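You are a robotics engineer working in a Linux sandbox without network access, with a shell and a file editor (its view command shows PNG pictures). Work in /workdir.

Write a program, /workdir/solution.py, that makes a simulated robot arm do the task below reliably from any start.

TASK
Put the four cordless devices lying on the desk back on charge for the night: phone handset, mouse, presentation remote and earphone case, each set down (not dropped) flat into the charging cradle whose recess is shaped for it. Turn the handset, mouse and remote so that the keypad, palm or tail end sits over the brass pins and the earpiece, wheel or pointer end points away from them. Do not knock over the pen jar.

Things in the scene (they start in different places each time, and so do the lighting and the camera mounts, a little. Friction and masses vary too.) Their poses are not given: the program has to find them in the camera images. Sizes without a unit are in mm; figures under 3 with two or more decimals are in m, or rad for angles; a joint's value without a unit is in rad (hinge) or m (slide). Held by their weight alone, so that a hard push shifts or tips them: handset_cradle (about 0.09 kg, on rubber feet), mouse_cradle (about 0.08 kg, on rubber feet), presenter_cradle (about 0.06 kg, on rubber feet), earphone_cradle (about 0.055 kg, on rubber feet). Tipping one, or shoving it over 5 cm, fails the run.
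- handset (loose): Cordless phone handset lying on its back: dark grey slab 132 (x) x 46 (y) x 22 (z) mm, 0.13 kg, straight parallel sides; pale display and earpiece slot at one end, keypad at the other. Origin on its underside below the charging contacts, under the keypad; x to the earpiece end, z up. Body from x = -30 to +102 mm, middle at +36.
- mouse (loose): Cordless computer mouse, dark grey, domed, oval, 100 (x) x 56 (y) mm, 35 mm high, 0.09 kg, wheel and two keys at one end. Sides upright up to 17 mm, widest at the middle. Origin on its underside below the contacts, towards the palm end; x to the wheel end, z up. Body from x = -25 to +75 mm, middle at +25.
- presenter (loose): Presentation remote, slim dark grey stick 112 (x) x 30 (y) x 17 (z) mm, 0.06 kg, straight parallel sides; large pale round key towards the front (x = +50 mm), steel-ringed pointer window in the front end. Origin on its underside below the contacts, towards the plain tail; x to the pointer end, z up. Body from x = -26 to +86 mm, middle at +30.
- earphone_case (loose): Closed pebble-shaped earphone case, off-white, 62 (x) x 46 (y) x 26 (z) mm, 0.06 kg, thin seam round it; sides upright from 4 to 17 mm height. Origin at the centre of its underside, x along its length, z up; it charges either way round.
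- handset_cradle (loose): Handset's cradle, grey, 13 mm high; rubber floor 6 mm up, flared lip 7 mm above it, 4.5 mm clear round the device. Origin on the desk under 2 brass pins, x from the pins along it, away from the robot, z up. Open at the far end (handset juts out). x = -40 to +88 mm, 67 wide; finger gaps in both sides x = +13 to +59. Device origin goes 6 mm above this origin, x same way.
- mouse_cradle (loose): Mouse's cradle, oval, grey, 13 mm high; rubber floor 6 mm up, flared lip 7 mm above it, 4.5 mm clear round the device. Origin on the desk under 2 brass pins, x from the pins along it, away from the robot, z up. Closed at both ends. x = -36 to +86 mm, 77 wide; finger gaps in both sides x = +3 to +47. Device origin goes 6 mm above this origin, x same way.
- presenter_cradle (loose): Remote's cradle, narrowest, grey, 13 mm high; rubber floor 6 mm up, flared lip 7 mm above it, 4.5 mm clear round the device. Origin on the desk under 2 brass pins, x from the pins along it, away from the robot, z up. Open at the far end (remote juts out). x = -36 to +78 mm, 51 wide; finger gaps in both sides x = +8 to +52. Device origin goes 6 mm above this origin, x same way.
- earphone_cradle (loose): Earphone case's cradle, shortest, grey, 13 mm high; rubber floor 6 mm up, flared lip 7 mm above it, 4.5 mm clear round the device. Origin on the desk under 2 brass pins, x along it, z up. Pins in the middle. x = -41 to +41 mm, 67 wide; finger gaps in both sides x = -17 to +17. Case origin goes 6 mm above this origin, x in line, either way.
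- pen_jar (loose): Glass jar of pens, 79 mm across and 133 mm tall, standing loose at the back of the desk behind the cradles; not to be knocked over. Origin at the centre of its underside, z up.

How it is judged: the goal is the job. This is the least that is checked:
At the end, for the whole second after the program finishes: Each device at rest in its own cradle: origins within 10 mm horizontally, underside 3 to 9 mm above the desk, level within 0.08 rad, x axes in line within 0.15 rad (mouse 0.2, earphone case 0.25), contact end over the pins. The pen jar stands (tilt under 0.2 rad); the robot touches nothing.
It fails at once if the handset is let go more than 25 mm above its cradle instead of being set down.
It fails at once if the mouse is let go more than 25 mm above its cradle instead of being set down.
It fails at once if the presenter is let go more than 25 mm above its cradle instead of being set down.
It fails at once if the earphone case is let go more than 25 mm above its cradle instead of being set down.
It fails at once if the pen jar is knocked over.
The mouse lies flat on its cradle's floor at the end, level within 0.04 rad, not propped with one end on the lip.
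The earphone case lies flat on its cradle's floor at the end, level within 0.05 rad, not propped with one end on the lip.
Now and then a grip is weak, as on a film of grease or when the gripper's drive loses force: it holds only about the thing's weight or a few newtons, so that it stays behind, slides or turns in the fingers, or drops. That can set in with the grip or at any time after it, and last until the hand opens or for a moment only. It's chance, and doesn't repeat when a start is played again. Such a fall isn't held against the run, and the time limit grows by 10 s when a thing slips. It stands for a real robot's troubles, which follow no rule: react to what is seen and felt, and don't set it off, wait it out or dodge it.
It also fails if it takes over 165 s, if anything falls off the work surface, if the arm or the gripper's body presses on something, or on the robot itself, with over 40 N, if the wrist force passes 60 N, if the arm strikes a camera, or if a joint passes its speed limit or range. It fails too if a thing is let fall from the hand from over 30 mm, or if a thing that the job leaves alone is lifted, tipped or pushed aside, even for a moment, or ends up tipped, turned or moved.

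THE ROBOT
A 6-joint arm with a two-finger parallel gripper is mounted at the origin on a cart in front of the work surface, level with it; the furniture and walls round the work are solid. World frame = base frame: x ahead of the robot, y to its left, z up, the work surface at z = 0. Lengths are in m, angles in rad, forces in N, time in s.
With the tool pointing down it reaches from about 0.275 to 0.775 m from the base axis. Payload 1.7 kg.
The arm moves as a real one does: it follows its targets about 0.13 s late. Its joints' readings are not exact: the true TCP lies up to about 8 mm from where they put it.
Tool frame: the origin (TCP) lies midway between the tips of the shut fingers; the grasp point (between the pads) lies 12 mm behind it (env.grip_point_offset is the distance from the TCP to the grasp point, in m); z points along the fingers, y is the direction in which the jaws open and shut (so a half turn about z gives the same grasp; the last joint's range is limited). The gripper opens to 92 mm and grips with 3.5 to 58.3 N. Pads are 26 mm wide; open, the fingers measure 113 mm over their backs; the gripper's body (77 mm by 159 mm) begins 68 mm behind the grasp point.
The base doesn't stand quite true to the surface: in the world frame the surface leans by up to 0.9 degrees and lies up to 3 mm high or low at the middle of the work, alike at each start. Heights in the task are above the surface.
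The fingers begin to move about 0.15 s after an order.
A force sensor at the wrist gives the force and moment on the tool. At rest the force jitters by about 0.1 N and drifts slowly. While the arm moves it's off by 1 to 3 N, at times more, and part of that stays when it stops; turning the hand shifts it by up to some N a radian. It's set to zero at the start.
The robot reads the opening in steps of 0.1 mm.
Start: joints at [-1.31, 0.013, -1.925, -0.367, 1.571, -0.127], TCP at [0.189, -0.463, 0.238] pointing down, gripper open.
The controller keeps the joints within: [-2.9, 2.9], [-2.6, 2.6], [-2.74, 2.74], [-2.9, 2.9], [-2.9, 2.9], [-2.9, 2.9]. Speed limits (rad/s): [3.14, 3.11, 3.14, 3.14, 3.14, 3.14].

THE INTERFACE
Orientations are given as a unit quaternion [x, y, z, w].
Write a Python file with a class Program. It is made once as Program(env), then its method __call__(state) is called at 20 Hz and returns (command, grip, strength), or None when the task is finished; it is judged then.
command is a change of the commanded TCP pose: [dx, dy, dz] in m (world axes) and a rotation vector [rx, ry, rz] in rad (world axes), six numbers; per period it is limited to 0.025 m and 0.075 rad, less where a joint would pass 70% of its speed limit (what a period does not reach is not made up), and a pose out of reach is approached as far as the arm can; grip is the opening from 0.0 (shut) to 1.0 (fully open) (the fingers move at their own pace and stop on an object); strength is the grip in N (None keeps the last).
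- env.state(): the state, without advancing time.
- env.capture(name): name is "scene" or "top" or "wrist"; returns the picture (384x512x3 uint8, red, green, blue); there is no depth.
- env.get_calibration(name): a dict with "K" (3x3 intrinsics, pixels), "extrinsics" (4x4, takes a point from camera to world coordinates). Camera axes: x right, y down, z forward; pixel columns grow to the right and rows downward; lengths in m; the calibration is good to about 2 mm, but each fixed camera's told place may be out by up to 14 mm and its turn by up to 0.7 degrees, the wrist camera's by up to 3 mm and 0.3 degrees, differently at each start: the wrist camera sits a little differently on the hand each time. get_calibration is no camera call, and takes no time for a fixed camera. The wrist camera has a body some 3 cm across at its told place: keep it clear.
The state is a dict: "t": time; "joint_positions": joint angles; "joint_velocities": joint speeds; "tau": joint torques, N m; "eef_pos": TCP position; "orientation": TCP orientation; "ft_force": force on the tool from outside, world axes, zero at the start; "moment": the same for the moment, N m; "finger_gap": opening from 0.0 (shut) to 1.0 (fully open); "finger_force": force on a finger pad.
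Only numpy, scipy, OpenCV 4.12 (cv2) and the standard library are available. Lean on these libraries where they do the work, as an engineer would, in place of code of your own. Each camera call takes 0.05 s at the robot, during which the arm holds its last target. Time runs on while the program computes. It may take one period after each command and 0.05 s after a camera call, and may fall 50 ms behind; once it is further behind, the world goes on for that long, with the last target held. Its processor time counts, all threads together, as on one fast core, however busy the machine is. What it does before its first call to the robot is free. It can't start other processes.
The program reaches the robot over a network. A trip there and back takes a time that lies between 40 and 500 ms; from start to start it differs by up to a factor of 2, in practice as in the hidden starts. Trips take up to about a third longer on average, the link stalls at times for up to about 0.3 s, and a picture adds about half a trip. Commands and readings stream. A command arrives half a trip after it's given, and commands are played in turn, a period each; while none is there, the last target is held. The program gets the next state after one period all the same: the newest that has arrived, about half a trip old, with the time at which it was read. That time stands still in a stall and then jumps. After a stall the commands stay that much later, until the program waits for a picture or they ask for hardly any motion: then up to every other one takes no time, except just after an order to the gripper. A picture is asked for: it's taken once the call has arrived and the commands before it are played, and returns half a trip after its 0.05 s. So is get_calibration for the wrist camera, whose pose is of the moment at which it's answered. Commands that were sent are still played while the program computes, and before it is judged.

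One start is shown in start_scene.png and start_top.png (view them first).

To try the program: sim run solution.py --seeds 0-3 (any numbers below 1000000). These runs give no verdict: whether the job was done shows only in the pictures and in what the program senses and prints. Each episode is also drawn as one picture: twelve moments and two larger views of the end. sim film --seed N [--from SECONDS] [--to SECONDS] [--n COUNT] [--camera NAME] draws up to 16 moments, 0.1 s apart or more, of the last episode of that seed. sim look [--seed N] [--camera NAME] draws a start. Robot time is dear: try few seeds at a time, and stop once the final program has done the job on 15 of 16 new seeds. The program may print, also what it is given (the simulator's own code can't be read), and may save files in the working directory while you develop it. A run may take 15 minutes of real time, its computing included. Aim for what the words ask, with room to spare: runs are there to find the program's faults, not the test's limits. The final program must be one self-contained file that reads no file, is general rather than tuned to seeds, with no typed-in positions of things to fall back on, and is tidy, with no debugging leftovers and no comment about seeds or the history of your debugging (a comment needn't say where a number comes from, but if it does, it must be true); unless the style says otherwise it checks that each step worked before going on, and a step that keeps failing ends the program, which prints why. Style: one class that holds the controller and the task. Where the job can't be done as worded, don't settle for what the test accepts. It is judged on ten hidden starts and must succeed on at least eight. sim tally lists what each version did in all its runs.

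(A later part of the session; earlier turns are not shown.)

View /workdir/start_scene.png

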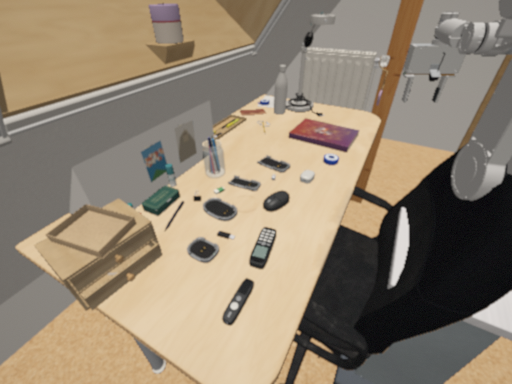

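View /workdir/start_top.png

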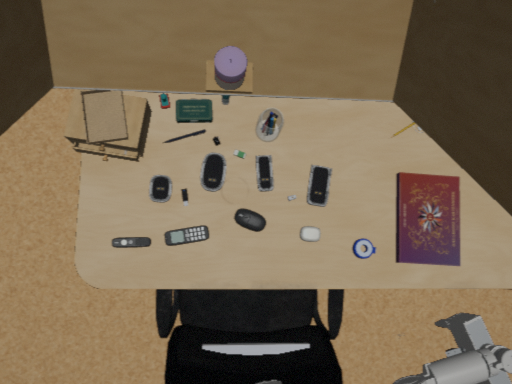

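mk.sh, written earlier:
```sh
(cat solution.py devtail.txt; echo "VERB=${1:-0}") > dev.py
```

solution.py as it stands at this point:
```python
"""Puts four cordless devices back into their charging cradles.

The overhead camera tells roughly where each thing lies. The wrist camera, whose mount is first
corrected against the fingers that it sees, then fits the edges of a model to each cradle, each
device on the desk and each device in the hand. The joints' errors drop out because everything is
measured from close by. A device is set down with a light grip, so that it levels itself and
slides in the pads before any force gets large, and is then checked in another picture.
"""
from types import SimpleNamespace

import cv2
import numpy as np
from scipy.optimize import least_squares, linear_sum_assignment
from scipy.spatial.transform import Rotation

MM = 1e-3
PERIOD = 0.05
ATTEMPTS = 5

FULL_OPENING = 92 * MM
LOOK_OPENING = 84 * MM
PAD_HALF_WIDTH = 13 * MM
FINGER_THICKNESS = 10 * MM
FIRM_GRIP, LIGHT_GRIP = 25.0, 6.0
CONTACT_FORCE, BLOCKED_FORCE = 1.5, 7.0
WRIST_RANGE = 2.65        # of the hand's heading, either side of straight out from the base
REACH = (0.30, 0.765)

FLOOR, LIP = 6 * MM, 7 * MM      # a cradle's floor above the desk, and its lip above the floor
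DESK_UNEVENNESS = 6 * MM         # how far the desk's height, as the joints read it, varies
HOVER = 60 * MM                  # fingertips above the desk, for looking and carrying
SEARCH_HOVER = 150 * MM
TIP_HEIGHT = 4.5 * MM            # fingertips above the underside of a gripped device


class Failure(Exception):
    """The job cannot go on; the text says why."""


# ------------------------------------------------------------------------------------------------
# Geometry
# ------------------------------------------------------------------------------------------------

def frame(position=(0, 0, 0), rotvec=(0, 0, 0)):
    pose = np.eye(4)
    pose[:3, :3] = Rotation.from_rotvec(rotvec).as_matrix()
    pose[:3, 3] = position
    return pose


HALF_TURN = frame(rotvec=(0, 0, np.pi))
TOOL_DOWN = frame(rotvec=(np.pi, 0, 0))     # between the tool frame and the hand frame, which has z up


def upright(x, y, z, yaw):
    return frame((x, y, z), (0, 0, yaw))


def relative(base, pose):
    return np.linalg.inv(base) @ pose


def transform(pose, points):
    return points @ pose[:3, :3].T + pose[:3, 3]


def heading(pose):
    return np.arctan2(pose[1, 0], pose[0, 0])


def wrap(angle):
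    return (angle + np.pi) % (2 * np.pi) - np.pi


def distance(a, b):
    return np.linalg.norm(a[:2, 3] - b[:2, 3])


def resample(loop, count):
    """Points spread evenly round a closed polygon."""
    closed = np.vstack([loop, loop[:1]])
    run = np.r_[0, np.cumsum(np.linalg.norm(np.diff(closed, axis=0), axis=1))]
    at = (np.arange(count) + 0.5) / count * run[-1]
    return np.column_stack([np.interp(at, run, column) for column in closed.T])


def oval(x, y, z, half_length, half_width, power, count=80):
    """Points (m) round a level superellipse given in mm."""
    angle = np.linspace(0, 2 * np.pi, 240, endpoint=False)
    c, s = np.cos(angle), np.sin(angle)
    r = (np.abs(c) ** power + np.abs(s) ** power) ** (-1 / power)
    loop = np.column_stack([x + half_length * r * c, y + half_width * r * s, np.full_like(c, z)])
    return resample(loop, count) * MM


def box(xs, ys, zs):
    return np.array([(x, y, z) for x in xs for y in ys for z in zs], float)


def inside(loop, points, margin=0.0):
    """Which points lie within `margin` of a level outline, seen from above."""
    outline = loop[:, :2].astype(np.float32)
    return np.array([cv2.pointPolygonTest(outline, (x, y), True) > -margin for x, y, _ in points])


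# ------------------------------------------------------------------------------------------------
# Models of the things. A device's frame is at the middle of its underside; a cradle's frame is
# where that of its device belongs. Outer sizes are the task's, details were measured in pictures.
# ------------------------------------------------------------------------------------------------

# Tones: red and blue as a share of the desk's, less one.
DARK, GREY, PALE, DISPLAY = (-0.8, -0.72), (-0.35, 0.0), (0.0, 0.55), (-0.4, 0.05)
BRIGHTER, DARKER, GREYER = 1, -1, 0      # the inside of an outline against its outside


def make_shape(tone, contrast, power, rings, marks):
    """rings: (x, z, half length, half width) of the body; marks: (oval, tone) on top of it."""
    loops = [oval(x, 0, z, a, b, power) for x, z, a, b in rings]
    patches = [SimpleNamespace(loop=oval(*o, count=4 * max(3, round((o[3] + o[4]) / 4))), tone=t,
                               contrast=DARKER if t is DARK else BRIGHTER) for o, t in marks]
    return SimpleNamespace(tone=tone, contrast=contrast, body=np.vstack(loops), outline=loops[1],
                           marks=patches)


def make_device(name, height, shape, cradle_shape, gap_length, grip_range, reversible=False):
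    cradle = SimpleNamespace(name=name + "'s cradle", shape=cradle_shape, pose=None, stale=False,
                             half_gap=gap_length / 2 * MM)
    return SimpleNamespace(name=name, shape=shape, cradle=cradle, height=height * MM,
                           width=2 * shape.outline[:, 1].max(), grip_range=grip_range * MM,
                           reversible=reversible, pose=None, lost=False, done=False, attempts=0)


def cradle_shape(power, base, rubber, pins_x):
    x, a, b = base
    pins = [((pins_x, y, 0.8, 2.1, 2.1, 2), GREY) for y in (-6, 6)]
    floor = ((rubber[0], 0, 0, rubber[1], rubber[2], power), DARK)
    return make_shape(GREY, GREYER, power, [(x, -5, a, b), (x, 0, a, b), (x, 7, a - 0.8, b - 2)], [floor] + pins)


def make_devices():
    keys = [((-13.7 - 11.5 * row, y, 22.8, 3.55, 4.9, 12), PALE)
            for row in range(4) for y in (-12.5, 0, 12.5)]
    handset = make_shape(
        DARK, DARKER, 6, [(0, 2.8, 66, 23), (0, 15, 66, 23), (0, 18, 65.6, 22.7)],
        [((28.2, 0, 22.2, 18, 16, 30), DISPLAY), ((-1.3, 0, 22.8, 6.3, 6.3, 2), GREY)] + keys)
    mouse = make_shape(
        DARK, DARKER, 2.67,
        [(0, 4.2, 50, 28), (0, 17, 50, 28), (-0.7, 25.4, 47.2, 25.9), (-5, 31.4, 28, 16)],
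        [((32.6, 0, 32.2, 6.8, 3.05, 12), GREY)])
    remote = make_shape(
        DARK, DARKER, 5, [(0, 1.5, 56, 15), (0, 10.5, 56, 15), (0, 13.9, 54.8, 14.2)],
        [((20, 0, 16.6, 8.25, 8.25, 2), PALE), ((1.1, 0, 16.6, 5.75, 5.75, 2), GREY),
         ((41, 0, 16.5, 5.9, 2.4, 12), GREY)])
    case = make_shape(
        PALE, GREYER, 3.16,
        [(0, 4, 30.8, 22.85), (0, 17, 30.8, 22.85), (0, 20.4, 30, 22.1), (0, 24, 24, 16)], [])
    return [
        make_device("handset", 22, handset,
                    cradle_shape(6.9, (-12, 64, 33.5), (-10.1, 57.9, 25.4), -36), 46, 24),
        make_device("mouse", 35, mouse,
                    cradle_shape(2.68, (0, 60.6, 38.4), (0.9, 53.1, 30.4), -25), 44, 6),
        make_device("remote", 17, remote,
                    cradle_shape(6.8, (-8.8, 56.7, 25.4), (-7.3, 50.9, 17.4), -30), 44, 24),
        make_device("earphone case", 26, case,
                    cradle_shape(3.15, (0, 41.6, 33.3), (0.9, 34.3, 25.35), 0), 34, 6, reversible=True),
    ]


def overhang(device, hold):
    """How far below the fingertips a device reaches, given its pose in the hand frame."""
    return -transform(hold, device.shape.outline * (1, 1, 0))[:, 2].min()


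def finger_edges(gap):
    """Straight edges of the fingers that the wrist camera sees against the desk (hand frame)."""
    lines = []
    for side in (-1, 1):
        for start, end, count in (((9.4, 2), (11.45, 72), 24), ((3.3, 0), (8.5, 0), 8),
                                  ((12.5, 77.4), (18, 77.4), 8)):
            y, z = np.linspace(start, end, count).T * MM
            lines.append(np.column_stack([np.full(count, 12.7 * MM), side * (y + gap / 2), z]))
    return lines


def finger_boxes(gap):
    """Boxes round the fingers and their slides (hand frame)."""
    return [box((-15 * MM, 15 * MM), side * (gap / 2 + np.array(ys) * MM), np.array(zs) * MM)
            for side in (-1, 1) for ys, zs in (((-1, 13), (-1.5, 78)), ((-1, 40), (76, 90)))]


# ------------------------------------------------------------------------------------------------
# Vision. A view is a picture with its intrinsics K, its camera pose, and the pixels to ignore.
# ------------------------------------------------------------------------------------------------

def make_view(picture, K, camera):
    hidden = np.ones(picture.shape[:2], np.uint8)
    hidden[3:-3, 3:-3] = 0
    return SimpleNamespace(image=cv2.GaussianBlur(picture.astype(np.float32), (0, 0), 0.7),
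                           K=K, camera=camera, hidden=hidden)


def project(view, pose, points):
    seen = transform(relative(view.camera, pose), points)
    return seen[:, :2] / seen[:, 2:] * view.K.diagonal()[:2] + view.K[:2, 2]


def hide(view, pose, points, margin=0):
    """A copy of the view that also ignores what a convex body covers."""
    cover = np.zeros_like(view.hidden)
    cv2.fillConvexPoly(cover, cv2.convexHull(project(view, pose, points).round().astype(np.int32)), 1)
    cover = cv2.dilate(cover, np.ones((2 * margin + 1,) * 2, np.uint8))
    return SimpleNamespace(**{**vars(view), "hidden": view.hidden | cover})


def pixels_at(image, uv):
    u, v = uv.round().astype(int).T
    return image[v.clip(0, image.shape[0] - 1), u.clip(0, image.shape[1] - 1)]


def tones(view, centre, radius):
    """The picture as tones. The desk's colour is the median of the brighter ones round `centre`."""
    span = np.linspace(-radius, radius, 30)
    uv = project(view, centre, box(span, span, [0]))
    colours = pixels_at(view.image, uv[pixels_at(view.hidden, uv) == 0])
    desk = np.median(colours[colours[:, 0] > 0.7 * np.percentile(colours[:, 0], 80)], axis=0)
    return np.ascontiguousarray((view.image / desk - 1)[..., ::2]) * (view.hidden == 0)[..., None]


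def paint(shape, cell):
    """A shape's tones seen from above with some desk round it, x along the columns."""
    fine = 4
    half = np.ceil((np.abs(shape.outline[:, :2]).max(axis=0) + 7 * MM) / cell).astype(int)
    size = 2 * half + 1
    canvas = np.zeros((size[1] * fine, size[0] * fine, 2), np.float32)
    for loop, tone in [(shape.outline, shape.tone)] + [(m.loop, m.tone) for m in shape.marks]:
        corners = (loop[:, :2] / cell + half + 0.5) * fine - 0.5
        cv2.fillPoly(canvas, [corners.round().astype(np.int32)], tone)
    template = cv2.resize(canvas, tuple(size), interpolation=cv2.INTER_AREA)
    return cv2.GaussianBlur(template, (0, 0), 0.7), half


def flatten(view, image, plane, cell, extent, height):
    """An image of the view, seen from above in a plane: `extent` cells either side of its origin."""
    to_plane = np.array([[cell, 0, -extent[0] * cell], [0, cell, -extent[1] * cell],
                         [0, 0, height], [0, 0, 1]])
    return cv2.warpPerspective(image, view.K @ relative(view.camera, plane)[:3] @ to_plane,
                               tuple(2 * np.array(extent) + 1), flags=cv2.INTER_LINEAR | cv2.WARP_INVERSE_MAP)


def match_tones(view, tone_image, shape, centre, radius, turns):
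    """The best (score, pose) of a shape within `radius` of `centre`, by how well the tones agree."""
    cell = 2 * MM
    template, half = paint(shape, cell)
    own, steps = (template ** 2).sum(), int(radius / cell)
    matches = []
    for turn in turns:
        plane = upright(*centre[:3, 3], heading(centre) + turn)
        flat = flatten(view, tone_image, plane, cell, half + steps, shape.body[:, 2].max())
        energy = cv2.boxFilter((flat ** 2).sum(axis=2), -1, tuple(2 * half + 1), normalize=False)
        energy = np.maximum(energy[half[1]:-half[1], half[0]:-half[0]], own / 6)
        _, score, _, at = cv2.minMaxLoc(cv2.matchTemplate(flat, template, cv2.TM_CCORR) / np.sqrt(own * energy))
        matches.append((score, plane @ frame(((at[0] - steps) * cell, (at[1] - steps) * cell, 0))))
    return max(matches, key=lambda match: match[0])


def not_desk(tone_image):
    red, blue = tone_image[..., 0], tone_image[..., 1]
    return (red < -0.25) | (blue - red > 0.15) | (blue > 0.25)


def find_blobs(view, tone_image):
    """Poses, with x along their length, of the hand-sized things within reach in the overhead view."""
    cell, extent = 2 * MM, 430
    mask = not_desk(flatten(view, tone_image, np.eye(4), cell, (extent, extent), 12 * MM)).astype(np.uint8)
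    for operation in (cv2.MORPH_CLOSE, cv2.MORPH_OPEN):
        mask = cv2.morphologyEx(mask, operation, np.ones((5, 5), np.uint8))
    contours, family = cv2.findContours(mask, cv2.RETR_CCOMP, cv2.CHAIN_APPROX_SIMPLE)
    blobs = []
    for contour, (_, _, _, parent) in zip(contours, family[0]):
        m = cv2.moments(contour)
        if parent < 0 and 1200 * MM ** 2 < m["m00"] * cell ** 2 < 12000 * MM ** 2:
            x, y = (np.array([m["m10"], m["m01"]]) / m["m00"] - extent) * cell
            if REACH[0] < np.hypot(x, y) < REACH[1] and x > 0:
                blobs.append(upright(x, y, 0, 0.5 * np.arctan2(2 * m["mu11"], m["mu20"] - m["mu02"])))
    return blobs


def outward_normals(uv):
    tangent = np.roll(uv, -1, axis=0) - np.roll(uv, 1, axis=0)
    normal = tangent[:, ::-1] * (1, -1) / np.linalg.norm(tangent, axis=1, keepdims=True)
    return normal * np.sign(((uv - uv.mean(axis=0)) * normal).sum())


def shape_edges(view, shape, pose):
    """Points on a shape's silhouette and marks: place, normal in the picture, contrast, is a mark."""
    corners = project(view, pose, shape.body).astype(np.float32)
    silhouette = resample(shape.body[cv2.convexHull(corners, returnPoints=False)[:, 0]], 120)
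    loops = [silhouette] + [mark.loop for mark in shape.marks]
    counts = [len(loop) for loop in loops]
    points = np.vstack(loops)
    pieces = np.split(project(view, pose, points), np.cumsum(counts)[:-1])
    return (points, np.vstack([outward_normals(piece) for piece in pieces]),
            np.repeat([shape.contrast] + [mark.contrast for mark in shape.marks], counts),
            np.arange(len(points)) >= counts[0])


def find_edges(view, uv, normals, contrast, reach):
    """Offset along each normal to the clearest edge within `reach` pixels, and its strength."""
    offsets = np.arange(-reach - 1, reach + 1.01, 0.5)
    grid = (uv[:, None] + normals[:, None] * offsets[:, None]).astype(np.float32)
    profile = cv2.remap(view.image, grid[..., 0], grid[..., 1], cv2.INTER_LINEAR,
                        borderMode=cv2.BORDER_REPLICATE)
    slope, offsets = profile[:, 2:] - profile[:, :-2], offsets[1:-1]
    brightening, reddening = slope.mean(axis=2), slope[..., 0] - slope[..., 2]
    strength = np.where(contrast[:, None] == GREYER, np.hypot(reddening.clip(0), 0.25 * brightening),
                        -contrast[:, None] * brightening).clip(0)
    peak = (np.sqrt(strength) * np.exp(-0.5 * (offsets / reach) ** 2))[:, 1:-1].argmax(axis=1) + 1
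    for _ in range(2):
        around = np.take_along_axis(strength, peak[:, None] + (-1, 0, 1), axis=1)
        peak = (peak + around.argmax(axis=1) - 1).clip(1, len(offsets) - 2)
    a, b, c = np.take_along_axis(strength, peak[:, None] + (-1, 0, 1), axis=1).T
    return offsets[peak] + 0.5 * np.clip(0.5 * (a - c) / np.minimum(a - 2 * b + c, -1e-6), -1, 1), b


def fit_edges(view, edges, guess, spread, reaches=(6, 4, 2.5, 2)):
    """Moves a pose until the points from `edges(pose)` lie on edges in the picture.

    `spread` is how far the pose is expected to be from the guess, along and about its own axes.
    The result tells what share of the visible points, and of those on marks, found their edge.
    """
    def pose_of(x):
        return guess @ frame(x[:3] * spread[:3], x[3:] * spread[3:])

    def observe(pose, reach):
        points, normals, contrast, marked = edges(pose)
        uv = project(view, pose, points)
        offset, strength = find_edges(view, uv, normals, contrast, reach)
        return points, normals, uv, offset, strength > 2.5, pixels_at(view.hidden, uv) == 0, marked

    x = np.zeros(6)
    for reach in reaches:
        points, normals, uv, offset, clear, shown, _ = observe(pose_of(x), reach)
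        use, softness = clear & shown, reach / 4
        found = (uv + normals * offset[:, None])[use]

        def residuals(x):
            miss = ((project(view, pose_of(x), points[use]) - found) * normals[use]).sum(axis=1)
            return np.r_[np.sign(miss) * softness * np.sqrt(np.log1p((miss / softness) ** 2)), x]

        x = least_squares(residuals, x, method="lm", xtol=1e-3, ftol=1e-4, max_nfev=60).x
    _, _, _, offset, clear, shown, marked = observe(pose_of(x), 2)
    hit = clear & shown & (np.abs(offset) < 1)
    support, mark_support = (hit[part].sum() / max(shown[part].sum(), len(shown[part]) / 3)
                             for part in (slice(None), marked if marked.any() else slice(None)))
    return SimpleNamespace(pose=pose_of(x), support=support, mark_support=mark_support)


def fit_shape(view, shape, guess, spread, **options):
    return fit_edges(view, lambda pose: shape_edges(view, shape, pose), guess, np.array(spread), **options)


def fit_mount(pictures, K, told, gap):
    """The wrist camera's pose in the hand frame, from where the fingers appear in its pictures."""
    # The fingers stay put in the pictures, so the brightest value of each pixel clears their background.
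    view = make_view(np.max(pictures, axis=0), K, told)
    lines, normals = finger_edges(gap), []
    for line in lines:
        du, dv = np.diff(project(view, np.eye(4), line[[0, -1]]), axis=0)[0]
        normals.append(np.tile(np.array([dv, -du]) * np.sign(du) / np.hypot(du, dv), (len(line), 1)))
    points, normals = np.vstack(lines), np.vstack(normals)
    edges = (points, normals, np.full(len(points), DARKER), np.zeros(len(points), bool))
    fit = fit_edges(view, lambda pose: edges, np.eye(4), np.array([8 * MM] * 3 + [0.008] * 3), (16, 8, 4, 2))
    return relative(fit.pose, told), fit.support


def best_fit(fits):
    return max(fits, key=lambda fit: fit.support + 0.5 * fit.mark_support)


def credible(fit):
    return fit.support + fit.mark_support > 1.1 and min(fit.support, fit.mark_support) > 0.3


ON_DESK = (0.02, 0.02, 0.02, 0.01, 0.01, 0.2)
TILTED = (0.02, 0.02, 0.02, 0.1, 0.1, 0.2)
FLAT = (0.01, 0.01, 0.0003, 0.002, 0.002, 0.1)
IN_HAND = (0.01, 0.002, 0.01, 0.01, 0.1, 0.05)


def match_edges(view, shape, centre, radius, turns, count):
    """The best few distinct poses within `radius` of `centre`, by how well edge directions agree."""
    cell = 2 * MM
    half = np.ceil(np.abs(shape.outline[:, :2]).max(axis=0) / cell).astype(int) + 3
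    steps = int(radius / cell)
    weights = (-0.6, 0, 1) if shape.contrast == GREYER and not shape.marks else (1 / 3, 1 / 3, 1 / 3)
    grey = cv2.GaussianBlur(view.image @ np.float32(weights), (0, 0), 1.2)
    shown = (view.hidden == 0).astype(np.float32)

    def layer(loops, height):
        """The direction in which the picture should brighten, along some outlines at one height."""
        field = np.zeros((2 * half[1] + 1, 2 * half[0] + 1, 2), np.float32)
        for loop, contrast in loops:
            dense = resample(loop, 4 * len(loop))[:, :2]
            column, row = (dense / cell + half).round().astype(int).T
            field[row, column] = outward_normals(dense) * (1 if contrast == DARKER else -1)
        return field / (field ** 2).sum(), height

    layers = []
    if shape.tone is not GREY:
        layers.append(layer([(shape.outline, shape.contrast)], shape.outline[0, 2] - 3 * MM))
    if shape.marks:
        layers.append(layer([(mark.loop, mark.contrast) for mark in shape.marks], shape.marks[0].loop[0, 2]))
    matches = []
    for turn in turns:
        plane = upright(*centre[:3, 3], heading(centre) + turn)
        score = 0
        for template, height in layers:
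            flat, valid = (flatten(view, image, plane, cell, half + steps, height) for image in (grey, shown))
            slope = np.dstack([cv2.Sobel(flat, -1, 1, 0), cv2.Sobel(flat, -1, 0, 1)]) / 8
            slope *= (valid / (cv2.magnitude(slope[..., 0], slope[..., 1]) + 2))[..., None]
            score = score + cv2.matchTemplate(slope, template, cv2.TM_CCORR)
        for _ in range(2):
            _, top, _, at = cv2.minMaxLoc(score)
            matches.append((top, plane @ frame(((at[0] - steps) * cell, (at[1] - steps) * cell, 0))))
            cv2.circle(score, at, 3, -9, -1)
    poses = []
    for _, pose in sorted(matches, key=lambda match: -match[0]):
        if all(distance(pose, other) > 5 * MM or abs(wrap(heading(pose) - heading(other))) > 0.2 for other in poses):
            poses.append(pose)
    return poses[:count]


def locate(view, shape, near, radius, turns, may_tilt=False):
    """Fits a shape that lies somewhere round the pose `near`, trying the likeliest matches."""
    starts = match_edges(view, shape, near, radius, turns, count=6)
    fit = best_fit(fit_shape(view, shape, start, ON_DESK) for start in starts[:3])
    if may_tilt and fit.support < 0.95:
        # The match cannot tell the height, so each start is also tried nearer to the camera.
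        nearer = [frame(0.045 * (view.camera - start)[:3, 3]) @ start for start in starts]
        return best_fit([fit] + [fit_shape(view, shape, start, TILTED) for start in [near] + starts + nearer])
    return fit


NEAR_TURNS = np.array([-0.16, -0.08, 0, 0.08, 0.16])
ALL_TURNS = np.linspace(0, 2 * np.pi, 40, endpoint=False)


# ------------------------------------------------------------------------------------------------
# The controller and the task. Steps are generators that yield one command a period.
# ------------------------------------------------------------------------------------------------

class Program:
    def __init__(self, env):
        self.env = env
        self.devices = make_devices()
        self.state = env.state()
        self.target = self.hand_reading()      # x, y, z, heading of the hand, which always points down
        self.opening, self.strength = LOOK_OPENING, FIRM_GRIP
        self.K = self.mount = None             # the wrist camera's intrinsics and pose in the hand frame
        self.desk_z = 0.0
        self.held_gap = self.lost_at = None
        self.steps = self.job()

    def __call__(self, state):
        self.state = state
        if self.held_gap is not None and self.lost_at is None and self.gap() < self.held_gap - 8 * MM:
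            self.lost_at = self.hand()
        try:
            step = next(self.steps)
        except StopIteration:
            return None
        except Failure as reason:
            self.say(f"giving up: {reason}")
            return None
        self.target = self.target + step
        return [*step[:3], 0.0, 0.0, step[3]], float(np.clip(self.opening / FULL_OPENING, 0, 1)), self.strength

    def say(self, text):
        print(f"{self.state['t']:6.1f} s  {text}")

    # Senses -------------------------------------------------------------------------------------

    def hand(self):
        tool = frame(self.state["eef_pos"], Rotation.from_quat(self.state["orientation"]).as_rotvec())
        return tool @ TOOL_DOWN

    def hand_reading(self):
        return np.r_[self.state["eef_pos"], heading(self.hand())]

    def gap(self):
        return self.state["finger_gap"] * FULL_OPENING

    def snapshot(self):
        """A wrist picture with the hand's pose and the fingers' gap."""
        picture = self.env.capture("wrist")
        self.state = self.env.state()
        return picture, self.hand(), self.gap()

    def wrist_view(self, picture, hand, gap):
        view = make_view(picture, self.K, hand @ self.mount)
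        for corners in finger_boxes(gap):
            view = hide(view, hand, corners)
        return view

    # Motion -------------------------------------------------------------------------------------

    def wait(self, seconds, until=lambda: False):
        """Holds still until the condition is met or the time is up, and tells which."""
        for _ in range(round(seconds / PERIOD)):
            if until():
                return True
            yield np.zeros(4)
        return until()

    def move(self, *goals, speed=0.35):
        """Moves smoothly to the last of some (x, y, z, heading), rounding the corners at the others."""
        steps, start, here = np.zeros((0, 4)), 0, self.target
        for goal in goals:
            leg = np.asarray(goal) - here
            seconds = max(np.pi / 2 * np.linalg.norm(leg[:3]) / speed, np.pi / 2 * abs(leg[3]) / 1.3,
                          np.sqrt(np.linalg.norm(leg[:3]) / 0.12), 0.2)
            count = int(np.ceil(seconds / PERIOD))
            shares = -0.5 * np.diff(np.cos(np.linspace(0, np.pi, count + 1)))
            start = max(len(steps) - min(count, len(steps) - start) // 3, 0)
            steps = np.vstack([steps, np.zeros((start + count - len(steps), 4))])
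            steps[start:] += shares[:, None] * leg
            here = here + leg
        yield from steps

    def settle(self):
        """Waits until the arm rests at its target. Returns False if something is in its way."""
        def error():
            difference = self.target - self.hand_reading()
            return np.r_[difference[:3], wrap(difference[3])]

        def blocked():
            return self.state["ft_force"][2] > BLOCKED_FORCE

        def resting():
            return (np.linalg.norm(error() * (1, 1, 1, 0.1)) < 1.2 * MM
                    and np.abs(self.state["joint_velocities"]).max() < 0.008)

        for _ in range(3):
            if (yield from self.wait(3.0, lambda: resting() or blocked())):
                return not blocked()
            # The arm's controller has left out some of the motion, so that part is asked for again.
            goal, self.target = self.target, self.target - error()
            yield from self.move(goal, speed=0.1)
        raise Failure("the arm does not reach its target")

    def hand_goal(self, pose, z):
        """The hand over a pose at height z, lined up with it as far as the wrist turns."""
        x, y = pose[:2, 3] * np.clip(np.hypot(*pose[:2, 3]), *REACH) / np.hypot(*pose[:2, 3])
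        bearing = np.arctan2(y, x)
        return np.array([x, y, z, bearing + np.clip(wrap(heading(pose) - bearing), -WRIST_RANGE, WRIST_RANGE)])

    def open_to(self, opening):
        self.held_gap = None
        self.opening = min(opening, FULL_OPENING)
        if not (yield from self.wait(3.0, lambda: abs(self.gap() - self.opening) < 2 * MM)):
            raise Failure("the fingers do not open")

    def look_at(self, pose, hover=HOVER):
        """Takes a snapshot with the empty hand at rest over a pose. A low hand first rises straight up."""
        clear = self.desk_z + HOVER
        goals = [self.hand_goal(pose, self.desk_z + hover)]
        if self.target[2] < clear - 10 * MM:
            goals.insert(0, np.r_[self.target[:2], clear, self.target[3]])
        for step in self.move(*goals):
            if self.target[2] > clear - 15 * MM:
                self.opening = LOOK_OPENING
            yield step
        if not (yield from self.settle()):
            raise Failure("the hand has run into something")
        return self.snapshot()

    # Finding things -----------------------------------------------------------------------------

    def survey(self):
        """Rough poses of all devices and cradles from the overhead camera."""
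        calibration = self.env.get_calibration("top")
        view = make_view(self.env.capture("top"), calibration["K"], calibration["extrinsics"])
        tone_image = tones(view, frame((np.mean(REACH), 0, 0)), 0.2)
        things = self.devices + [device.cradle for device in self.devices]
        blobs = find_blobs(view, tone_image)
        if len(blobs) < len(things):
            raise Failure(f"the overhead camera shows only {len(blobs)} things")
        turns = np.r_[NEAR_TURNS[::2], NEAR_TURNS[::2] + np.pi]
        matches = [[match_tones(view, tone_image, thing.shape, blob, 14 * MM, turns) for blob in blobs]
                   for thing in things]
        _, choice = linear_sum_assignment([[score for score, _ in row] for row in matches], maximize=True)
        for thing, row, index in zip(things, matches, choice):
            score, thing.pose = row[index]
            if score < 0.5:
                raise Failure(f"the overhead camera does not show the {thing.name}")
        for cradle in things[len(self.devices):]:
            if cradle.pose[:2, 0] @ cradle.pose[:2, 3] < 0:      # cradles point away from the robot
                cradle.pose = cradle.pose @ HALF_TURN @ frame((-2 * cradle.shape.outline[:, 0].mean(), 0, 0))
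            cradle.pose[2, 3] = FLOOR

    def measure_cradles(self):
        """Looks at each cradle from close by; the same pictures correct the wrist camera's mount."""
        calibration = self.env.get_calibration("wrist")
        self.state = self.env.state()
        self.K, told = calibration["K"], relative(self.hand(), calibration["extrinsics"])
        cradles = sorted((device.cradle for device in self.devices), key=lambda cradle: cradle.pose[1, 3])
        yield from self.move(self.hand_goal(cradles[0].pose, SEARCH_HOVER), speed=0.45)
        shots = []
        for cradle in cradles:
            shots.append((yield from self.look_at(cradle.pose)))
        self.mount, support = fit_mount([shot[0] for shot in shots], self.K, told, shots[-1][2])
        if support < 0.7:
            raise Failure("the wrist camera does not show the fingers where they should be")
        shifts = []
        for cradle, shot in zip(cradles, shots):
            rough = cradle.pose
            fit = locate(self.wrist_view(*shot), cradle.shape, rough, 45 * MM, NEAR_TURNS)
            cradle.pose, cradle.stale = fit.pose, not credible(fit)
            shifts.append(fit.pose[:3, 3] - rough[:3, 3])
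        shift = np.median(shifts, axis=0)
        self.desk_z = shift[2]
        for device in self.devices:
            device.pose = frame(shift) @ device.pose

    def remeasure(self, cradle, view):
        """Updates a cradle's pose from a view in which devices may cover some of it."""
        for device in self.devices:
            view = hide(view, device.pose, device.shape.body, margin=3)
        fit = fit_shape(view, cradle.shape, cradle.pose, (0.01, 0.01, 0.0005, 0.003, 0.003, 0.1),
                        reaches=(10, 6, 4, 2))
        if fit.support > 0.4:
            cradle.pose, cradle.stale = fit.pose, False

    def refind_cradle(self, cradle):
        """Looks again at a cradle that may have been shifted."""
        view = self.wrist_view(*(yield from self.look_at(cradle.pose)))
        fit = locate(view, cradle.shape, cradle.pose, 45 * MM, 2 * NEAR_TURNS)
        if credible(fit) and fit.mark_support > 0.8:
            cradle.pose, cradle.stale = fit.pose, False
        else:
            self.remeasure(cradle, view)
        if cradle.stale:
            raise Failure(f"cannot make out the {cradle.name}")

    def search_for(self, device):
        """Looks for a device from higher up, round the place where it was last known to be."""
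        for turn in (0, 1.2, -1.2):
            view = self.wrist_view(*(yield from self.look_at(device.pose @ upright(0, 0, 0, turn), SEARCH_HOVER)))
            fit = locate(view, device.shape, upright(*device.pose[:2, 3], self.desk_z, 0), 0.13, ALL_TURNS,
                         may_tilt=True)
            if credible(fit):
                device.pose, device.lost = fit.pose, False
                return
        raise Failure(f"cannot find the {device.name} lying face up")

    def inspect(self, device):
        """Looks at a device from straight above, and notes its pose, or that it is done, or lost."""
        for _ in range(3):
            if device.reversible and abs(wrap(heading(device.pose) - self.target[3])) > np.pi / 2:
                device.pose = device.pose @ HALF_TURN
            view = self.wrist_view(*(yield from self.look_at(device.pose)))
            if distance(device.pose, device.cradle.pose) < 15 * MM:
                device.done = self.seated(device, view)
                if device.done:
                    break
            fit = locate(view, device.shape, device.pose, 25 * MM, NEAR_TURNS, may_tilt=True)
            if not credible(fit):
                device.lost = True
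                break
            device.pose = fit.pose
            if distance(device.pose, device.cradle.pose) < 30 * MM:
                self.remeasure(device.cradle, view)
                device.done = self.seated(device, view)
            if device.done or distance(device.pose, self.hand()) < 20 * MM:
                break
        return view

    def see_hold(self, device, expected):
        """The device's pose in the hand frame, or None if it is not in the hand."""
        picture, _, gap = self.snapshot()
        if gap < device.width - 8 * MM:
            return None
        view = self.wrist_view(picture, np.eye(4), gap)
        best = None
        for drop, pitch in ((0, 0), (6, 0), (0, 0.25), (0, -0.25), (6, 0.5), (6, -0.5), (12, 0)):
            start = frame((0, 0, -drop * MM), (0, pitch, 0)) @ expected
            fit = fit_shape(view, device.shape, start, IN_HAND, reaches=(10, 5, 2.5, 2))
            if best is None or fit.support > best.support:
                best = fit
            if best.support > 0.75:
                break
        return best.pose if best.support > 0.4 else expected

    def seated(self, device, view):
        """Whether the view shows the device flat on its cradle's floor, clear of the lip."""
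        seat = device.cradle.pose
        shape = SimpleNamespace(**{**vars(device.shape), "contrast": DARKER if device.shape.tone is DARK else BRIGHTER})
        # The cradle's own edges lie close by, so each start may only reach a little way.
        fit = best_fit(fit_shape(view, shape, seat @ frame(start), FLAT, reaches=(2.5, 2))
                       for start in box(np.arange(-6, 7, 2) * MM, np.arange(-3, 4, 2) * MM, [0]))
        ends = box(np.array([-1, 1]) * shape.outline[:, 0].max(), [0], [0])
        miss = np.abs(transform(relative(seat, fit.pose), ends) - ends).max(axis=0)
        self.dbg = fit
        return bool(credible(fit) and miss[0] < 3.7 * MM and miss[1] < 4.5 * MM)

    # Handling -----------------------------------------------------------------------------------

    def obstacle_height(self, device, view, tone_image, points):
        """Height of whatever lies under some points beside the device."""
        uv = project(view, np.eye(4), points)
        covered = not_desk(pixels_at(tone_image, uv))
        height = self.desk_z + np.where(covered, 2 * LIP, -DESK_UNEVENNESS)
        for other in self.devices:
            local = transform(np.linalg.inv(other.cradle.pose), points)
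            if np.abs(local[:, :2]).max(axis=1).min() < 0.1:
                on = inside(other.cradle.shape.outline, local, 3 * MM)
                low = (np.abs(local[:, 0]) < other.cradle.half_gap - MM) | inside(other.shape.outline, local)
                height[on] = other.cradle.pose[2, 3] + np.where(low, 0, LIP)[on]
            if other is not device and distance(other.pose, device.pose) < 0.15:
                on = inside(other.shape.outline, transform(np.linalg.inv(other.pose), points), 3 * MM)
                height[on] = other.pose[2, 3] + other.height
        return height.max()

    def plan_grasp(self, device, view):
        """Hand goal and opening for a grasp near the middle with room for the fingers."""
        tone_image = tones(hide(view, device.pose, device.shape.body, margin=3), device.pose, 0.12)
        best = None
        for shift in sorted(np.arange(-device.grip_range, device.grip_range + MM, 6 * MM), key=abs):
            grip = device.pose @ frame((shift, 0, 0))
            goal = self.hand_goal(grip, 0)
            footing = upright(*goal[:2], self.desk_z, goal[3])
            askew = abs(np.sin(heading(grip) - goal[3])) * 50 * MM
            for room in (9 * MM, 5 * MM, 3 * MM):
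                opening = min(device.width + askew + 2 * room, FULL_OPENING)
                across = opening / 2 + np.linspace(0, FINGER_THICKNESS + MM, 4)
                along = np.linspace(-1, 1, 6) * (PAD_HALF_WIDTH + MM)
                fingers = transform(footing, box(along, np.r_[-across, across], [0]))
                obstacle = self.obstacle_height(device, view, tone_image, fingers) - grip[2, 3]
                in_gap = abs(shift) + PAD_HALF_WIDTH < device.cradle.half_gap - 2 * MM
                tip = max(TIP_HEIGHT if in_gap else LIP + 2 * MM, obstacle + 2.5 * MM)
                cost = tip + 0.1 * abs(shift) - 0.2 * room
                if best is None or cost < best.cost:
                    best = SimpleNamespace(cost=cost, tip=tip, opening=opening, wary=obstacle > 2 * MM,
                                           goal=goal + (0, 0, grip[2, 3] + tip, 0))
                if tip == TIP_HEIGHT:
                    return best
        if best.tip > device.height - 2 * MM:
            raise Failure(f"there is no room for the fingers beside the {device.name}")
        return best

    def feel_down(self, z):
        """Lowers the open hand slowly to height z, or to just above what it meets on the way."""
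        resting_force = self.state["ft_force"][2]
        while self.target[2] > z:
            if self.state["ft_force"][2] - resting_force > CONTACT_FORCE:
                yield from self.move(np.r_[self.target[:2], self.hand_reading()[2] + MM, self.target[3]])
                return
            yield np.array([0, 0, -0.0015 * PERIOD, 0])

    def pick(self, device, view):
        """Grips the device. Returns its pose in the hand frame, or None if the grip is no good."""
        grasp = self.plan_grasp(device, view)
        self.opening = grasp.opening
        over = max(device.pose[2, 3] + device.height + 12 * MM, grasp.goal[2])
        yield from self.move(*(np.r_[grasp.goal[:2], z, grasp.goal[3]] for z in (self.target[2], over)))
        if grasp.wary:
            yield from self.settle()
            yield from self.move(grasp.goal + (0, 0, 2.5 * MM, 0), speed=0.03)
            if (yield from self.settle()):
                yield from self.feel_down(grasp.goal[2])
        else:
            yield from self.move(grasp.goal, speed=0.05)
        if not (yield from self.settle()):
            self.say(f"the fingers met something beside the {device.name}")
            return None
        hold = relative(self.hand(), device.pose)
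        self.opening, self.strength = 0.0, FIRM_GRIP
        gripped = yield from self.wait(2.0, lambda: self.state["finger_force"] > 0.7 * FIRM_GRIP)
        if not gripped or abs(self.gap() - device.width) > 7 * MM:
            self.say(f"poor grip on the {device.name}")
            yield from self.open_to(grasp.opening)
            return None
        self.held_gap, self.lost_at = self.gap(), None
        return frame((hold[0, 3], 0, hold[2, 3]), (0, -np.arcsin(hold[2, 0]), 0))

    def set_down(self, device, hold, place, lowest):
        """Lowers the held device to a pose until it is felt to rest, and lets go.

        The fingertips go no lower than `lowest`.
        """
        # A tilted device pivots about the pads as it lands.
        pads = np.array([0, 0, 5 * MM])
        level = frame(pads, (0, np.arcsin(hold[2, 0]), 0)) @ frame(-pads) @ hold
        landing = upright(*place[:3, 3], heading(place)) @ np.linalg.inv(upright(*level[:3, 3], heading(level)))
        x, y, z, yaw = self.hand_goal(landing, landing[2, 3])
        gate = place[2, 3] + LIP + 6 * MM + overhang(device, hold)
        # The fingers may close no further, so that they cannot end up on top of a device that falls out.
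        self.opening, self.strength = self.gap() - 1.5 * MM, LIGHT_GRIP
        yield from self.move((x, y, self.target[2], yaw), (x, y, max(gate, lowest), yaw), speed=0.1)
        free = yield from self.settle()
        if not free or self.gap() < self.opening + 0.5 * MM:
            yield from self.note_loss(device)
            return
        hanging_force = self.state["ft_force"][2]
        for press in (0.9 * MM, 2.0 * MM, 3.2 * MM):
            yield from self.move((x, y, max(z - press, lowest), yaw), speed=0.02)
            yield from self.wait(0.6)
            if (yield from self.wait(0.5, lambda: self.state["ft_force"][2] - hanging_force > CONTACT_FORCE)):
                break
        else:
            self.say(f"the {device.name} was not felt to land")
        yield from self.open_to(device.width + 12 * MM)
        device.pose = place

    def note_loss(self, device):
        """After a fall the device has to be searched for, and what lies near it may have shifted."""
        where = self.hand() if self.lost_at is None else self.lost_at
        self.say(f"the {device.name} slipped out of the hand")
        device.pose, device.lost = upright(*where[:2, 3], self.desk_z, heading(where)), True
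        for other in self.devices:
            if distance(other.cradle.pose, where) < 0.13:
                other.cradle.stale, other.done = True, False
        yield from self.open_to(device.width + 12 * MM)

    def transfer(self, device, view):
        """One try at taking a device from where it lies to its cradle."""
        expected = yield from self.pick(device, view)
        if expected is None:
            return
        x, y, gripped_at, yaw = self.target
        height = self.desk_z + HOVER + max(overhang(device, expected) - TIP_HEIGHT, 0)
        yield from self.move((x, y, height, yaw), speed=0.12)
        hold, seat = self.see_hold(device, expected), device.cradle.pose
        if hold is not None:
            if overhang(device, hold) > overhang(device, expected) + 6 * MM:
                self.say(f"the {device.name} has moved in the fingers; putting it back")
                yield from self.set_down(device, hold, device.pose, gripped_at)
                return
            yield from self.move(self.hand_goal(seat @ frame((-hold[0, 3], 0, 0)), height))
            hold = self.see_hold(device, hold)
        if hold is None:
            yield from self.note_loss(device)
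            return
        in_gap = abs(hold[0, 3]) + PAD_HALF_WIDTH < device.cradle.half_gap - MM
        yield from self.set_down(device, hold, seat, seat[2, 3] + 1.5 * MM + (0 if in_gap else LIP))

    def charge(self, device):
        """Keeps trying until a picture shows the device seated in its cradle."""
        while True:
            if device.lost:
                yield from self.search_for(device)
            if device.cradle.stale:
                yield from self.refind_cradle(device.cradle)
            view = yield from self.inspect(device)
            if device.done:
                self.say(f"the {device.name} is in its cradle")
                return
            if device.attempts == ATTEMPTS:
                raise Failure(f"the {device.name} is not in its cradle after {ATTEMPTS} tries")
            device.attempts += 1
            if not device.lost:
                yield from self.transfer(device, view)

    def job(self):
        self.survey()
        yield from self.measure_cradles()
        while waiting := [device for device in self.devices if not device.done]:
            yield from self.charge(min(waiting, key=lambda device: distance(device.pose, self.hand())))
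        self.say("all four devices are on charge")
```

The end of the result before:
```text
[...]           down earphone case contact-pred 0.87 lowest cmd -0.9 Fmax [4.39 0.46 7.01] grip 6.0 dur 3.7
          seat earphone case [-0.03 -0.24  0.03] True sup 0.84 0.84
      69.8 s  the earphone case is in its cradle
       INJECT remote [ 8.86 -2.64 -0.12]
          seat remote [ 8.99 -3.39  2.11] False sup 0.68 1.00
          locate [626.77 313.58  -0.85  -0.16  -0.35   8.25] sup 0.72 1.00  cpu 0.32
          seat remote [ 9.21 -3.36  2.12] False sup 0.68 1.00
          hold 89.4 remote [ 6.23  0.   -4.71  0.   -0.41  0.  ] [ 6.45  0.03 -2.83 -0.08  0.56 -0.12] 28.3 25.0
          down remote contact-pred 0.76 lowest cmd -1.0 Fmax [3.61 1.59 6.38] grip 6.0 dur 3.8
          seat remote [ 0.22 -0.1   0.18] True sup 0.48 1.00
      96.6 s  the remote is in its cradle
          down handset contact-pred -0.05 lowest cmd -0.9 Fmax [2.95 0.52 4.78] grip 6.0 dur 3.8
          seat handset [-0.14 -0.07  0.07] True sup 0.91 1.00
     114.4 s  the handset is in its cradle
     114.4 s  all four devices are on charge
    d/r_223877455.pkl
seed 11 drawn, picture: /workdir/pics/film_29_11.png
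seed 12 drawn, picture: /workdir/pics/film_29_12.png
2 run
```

```bash
cd /workdir; python3 - <<'E'
s=open('solution.py').read()
def rep(a,b):
    global s
    assert a in s,a
    s=s.replace(a,b)
def sub(a,b,new):
    global s
    i=s.index(a);j=s.index(b,i);s=s[:i]+new+s[j:]
rep("pose=None, lost=False","pose=None, home=None, lost=False")
rep('''        if gap < device.width - 8 * MM:
            return None
''','''        if gap < 5 * MM or (gap < device.width - 8 * MM and self.state["finger_force"] < 1):
            return None
''')
sub("    def seated(","    # Handling",'''    def seated(self, device, view):
        """Whether the view shows the device flat on its cradle's floor, clear of the lip."""
        seat, shape = device.cradle.pose, device.shape
        starts = match_edges(view, shape, seat, 16 * MM, NEAR_TURNS, count=3)
        starts += [seat @ frame(shift) for shift in box(np.arange(-4, 5, 2) * MM, np.arange(-3, 4, 2) * MM, [0])]
        if shape.contrast == GREYER:      # what surrounds it here is grey too
            shape = SimpleNamespace(**{**vars(shape), "contrast": BRIGHTER})
        # The cradle's own edges lie close by, so each start may only reach a little way.
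        fit = best_fit(fit_shape(view, shape, start, FLAT, reaches=(2.5, 2)) for start in starts)
        self.dbg = fit
        shift = transform(relative(seat, fit.pose), shape.outline) - shape.outline
        towards_lip = (shift[:, :2] * outward_normals(shape.outline[:, :2])).sum(axis=1)
        return bool(credible(fit) and towards_lip.max() < CLEARANCE - MM)

''')
rep("DESK_UNEVENNESS = ","CLEARANCE = 4.5 * MM             # between a device and the lip\nDESK_UNEVENNESS = ")
rep('''                in_gap = abs(shift) + PAD_HALF_WIDTH < device.cradle.half_gap - 2 * MM
                tip = max(TIP_HEIGHT if in_gap else LIP + 2 * MM, obstacle + 2.5 * MM)
                cost = tip + 0.1 * abs(shift) - 0.2 * room
''','''                tip = max(TIP_HEIGHT, obstacle + 2.5 * MM)
                cost = tip + 0.1 * abs(shift) - 0.2 * room + (0 if fits_gap(device, shift) else 1.5 * MM)
''')
rep("def finger_edges(gap):",'''def fits_gap(device, shift):
    """Whether fingers that grip `shift` away from a device's middle enter its cradle's finger gaps."""
    return abs(shift) + PAD_HALF_WIDTH < device.cradle.half_gap - MM


def finger_edges(gap):''')
rep('''    def pick(self, device, view):
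        """Grips the device. Returns its pose in the hand frame, or None if the grip is no good."""
        grasp = self.plan_grasp(device, view)
        self.opening = grasp.opening
        over = max(device.pose[2, 3] + device.height + 12 * MM, grasp.goal[2])
        yield from self.move(*(np.r_[grasp.goal[:2], z, grasp.goal[3]] for z in (self.target[2], over)))
''','''    def approach(self, device, grasp):
        """Brings the opened fingers to just above the device."""
        x, y, z, yaw = grasp.goal
        self.opening = grasp.opening
        yield from self.move((x, y, self.target[2], yaw),
                             (x, y, max(device.pose[2, 3] + device.height + 12 * MM, z), yaw))

    def push_flat(self, device, grasp):
        """Pushes a device off what it leans on sideways, since a grip would roll it onto its side."""
        self.say(f"the {device.name} leans sideways; pushing it flat")
        x, y, z, yaw = grasp.goal
        downhill = -np.sign(device.pose[2, 1]) * np.array([-np.sin(yaw), np.cos(yaw), 0, 0])
        yield from self.move((x, y, max(z, self.desk_z + FLOOR + LIP + DESK_UNEVENNESS), yaw), speed=0.05)
        if (yield from self.settle()):
            stroke = (grasp.opening - device.width) / 2 + 12 * MM
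            yield from self.move(self.target + stroke * downhill, self.target + (stroke - 4 * MM) * downhill, speed=0.03)

    def pick(self, device, grasp):
        """Grips the device. Returns its pose in the hand frame, or None if the grip is no good."""
''')
sub("    def transfer","    def charge",'''    def transfer(self, device, view):
        """One try at taking a device from where it lies to its cradle."""
        grasp = self.plan_grasp(device, view)
        yield from self.approach(device, grasp)
        if abs(device.pose[2, 1]) > np.sin(MAX_ROLL):
            yield from self.push_flat(device, grasp)
            return
        expected = yield from self.pick(device, grasp)
        if expected is None:
            return
        x, y, gripped_at, yaw = self.target
        height = self.desk_z + HOVER + max(overhang(device, expected) - TIP_HEIGHT, 0)
        yield from self.move((x, y, height, yaw), speed=0.12)
        hold = self.see_hold(device, expected)
        if hold is not None:
            if overhang(device, hold) > overhang(device, expected) + 6 * MM or self.gap() < device.width - 6 * MM:
                self.say(f"the {device.name} has moved in the fingers; putting it back")
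                yield from self.set_down(device, hold, device.pose, gripped_at)
                return
            # A device held too far from its middle goes to the free spot it came from, to be gripped anew.
            place = device.cradle.pose if fits_gap(device, hold[0, 3]) else device.home
            yield from self.move(self.hand_goal(place @ frame((-hold[0, 3], 0, 0)), height))
            hold = self.see_hold(device, hold)
        if hold is None:
            yield from self.note_loss(device)
            return
        over_lip = place is device.cradle.pose and not fits_gap(device, hold[0, 3])
        yield from self.set_down(device, hold, place, place[2, 3] + 1.5 * MM + (LIP if over_lip else 0))

''')
rep('''            if not device.lost:
                yield from self.transfer(device, view)
''','''            if not device.lost:
                if device.home is None:
                    device.home = device.pose
                yield from self.transfer(device, view)
''')
rep("REACH = (","MAX_ROLL = 0.33           # of a device that is still gripped as it lies\nREACH = (")
rep("ATTEMPTS = 5","ATTEMPTS = 6")
open('solution.py','w').write(s)
E
cat > inject.txt <<'E'

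_P2=Program
class Program(_P2):
    def set_down(s,d,h,p,lo):
        if d.attempts==1 and d.name in PLAN and p is d.cradle.pose:
            o=PLAN[d.name]; print('   INJECT',d.name,o)
            if o=='fall':
                inner=super().set_down(d,h,p,lo); done=False
                for step in inner:
                    if not done and s.target[2]+h[2,3]<p[2,3]+.021:
                        done=True; keep=s.opening; s.opening=d.width+.004; yield from s.wait(.5); s.opening=keep; yield from s.wait(.3)
                    yield step
                return
            q=p@upright(o[0]*MM,o[1]*MM,0,np.radians(o[2])); g=s.hand_goal(q,p[2,3]+.011-h[2,3])
            yield from s.move(np.r_[g[:2],s.target[2],g[3]]); yield from s.move(g,speed=.1)
            yield from s.open_to(d.width+.01); yield from s.move(s.target+[0,0,.04,0])
            if np.hypot(*o[:2])>15: s.lost_at=q; yield from s.note_loss(d)
            else: d.pose=p
        else: yield from super().set_down(d,h,p,lo)
E
sh mk.sh 0; (cat dev.py inject.txt; echo "PLAN={'remote':(-30,30,1),'handset':(11.5,0,0),'mouse':'fall'}") > devi.py; sim run devi.py --seeds 8;  (cat dev.py inject.txt; echo "PLAN={'remote':(-18,31,22),'handset':'fall','earphone case':'fall'}") > devi.py; sim run devi.py --seeds 10
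```

```text
seed 8: ran (143.42 s, 4.78 s of it while the program computed)
  peaks (forces smoothed over 0.04 s; joint_speed as a share of its limit): {'wrist_N': 14.62, 'joint_speed': 0.48}
  printed:
          mount [ 1.37 -1.69 -1.09] [ 0.04 -0.15 -0.16] 1.0
       INJECT remote (-30, 30, 1)
      24.6 s  the remote slipped out of the hand
          locate [ 612.68 -163.09    0.34  -29.34   -0.67   -7.99] sup 0.99 1.00  cpu 0.65
          locate [ 637.79 -203.23   -1.7     0.01    0.43   -9.26] sup 0.78 0.98  cpu 0.06
          locate [ 612.32 -163.31   -0.35  -30.83   -0.31   -8.08] sup 0.99 1.00  cpu 0.29
      32.5 s  the remote leans sideways; pushing it flat
          grasp remote tip 8.0 open 48.0 True [23.94  0.    8.05 -0.03 -0.4   0.  ]
          down remote contact-pred 0.01 lowest cmd -1.8 Fmax [1.87 0.96 8.69] grip 6.0 dur 5.0
          down remote contact-pred 0.48 lowest cmd -0.9 Fmax [3.03 1.13 6.18] grip 6.0 dur 3.8
          seat remote [ 0.4  -1.06  0.93] True sup 0.57 0.93
      65.6 s  the remote is in its cradle
       INJECT mouse fall
      78.9 s  the mouse slipped out of the hand
          down mouse contact-pred None lowest cmd 13.6 Fmax [ 7.53  4.32 15.48] grip 0.0 dur 2.6
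          locate [625.81 305.55  14.65   6.82  -5.04   0.64] sup 0.86 0.92  cpu 0.48
          locate [619.58 303.65   1.44   0.02  -0.19   2.36] sup 0.50 0.36  cpu 0.05
          seat mouse [ 0.12 -1.65 -3.62] True sup 0.79 0.83
      85.9 s  the mouse is in its cradle
       INJECT handset (11.5, 0, 0)
          seat handset [13.   -1.21  2.65] False sup 0.87 1.00
          seat handset [13.01 -1.34  2.38] False sup 0.86 1.00
          down handset contact-pred 3.1 lowest cmd -0.9 Fmax [1.44 1.68 8.58] grip 6.0 dur 3.7
          down handset contact-pred 0.07 lowest cmd -0.9 Fmax [3.21 0.47 5.69] grip 6.0 dur 3.6
          seat handset [ 0.12 -0.35  0.08] True sup 0.91 1.00
     126.4 s  the handset is in its cradle
          down earphone case contact-pred 0.45 lowest cmd -0.9 Fmax [3.38 0.75 6.  ] grip 6.0 dur 3.7
          seat earphone case [ 0.06 -0.05 -0.27] True sup 0.83 0.83
     141.7 s  the earphone case is in its cradle
     141.7 s  all four devices are on charge
    d/r_224091392.pkl
seed 8 drawn, picture: /workdir/pics/film_30_8.png
1 run
seed 10: ran (138.72 s, 4.97 s of it while the program computed)
  peaks (forces smoothed over 0.04 s; joint_speed as a share of its limit): {'wrist_N': 6.49, 'joint_speed': 0.56}
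  printed:
          mount [ 2.53 -2.    0.99] [-0.04  0.1   0.07] 1.0
          down mouse contact-pred 0.74 lowest cmd -0.9 Fmax [3.76 1.47 6.57] grip 6.0 dur 3.6
          seat mouse [ 0.54 -0.62 -0.12] True sup 0.70 0.83
      28.6 s  the mouse is in its cradle
       INJECT remote (-18, 31, 22)
      40.6 s  the remote slipped out of the hand
          grasp remote tip 8.3 open 48.0 True [17.93  0.    8.35 -0.02 -0.45  0.  ]
          hold 53.8 remote [-18.01   0.    -9.31   0.     0.45   0.  ] None 0.4 0.0
      53.8 s  the remote slipped out of the hand
          grasp remote tip 8.8 open 48.0 True [17.93  0.01  8.78 -0.07 -0.45  0.  ]
          down remote contact-pred 0.4 lowest cmd -0.8 Fmax [1.12 0.93 6.66] grip 6.0 dur 3.9
          down remote contact-pred 0.28 lowest cmd -0.9 Fmax [3.3  0.53 6.02] grip 6.0 dur 3.6
          seat remote [ 0.27 -0.44  0.23] True sup 0.51 1.00
      86.4 s  the remote is in its cradle
       INJECT handset fall
     100.4 s  the handset slipped out of the hand
          down handset contact-pred None lowest cmd 13.8 Fmax [0.49 0.31 1.7 ] grip 0.0 dur 3.0
          locate [655.93 133.06  -0.28  -0.06   0.26  -3.82] sup 0.46 0.46  cpu 0.06
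          seat handset [ 0.9  -2.03  2.44] False sup 0.90 1.00
          seat handset [ 0.92 -2.03  2.51] False sup 0.90 1.00
          down handset contact-pred -0.01 lowest cmd -0.9 Fmax [2.32 0.64 3.89] grip 6.0 dur 3.6
          seat handset [ 0.03 -0.06  0.08] True sup 0.91 1.00
     118.7 s  the handset is in its cradle
          hold 125.8 earphone case [-0.31  0.   -4.95  0.    0.03  0.  ] [-0.18 -0.06 -5.67  0.06  1.74  0.04] 44.9 25.0
       INJECT earphone case fall
     129.8 s  the earphone case slipped out of the hand
          down earphone case contact-pred None lowest cmd 13.6 Fmax [0.53 0.28 1.35] grip 0.0 dur 2.7
          locate [588.76 296.7    6.49  -3.12 -12.88  -4.96] sup 0.78 0.78  cpu 0.30
          locate [599.4  295.99   2.04   0.03   0.21  -7.41] sup 0.26 0.26  cpu 0.07
          seat earphone case [-3.29 -1.    2.47] True sup 0.88 0.88
     137.0 s  the earphone case is in its cradle
     137.0 s  all four devices are on charge
    d/r_224225371.pkl
seed 10 drawn, picture: /workdir/pics/film_31_10.png
1 run
```

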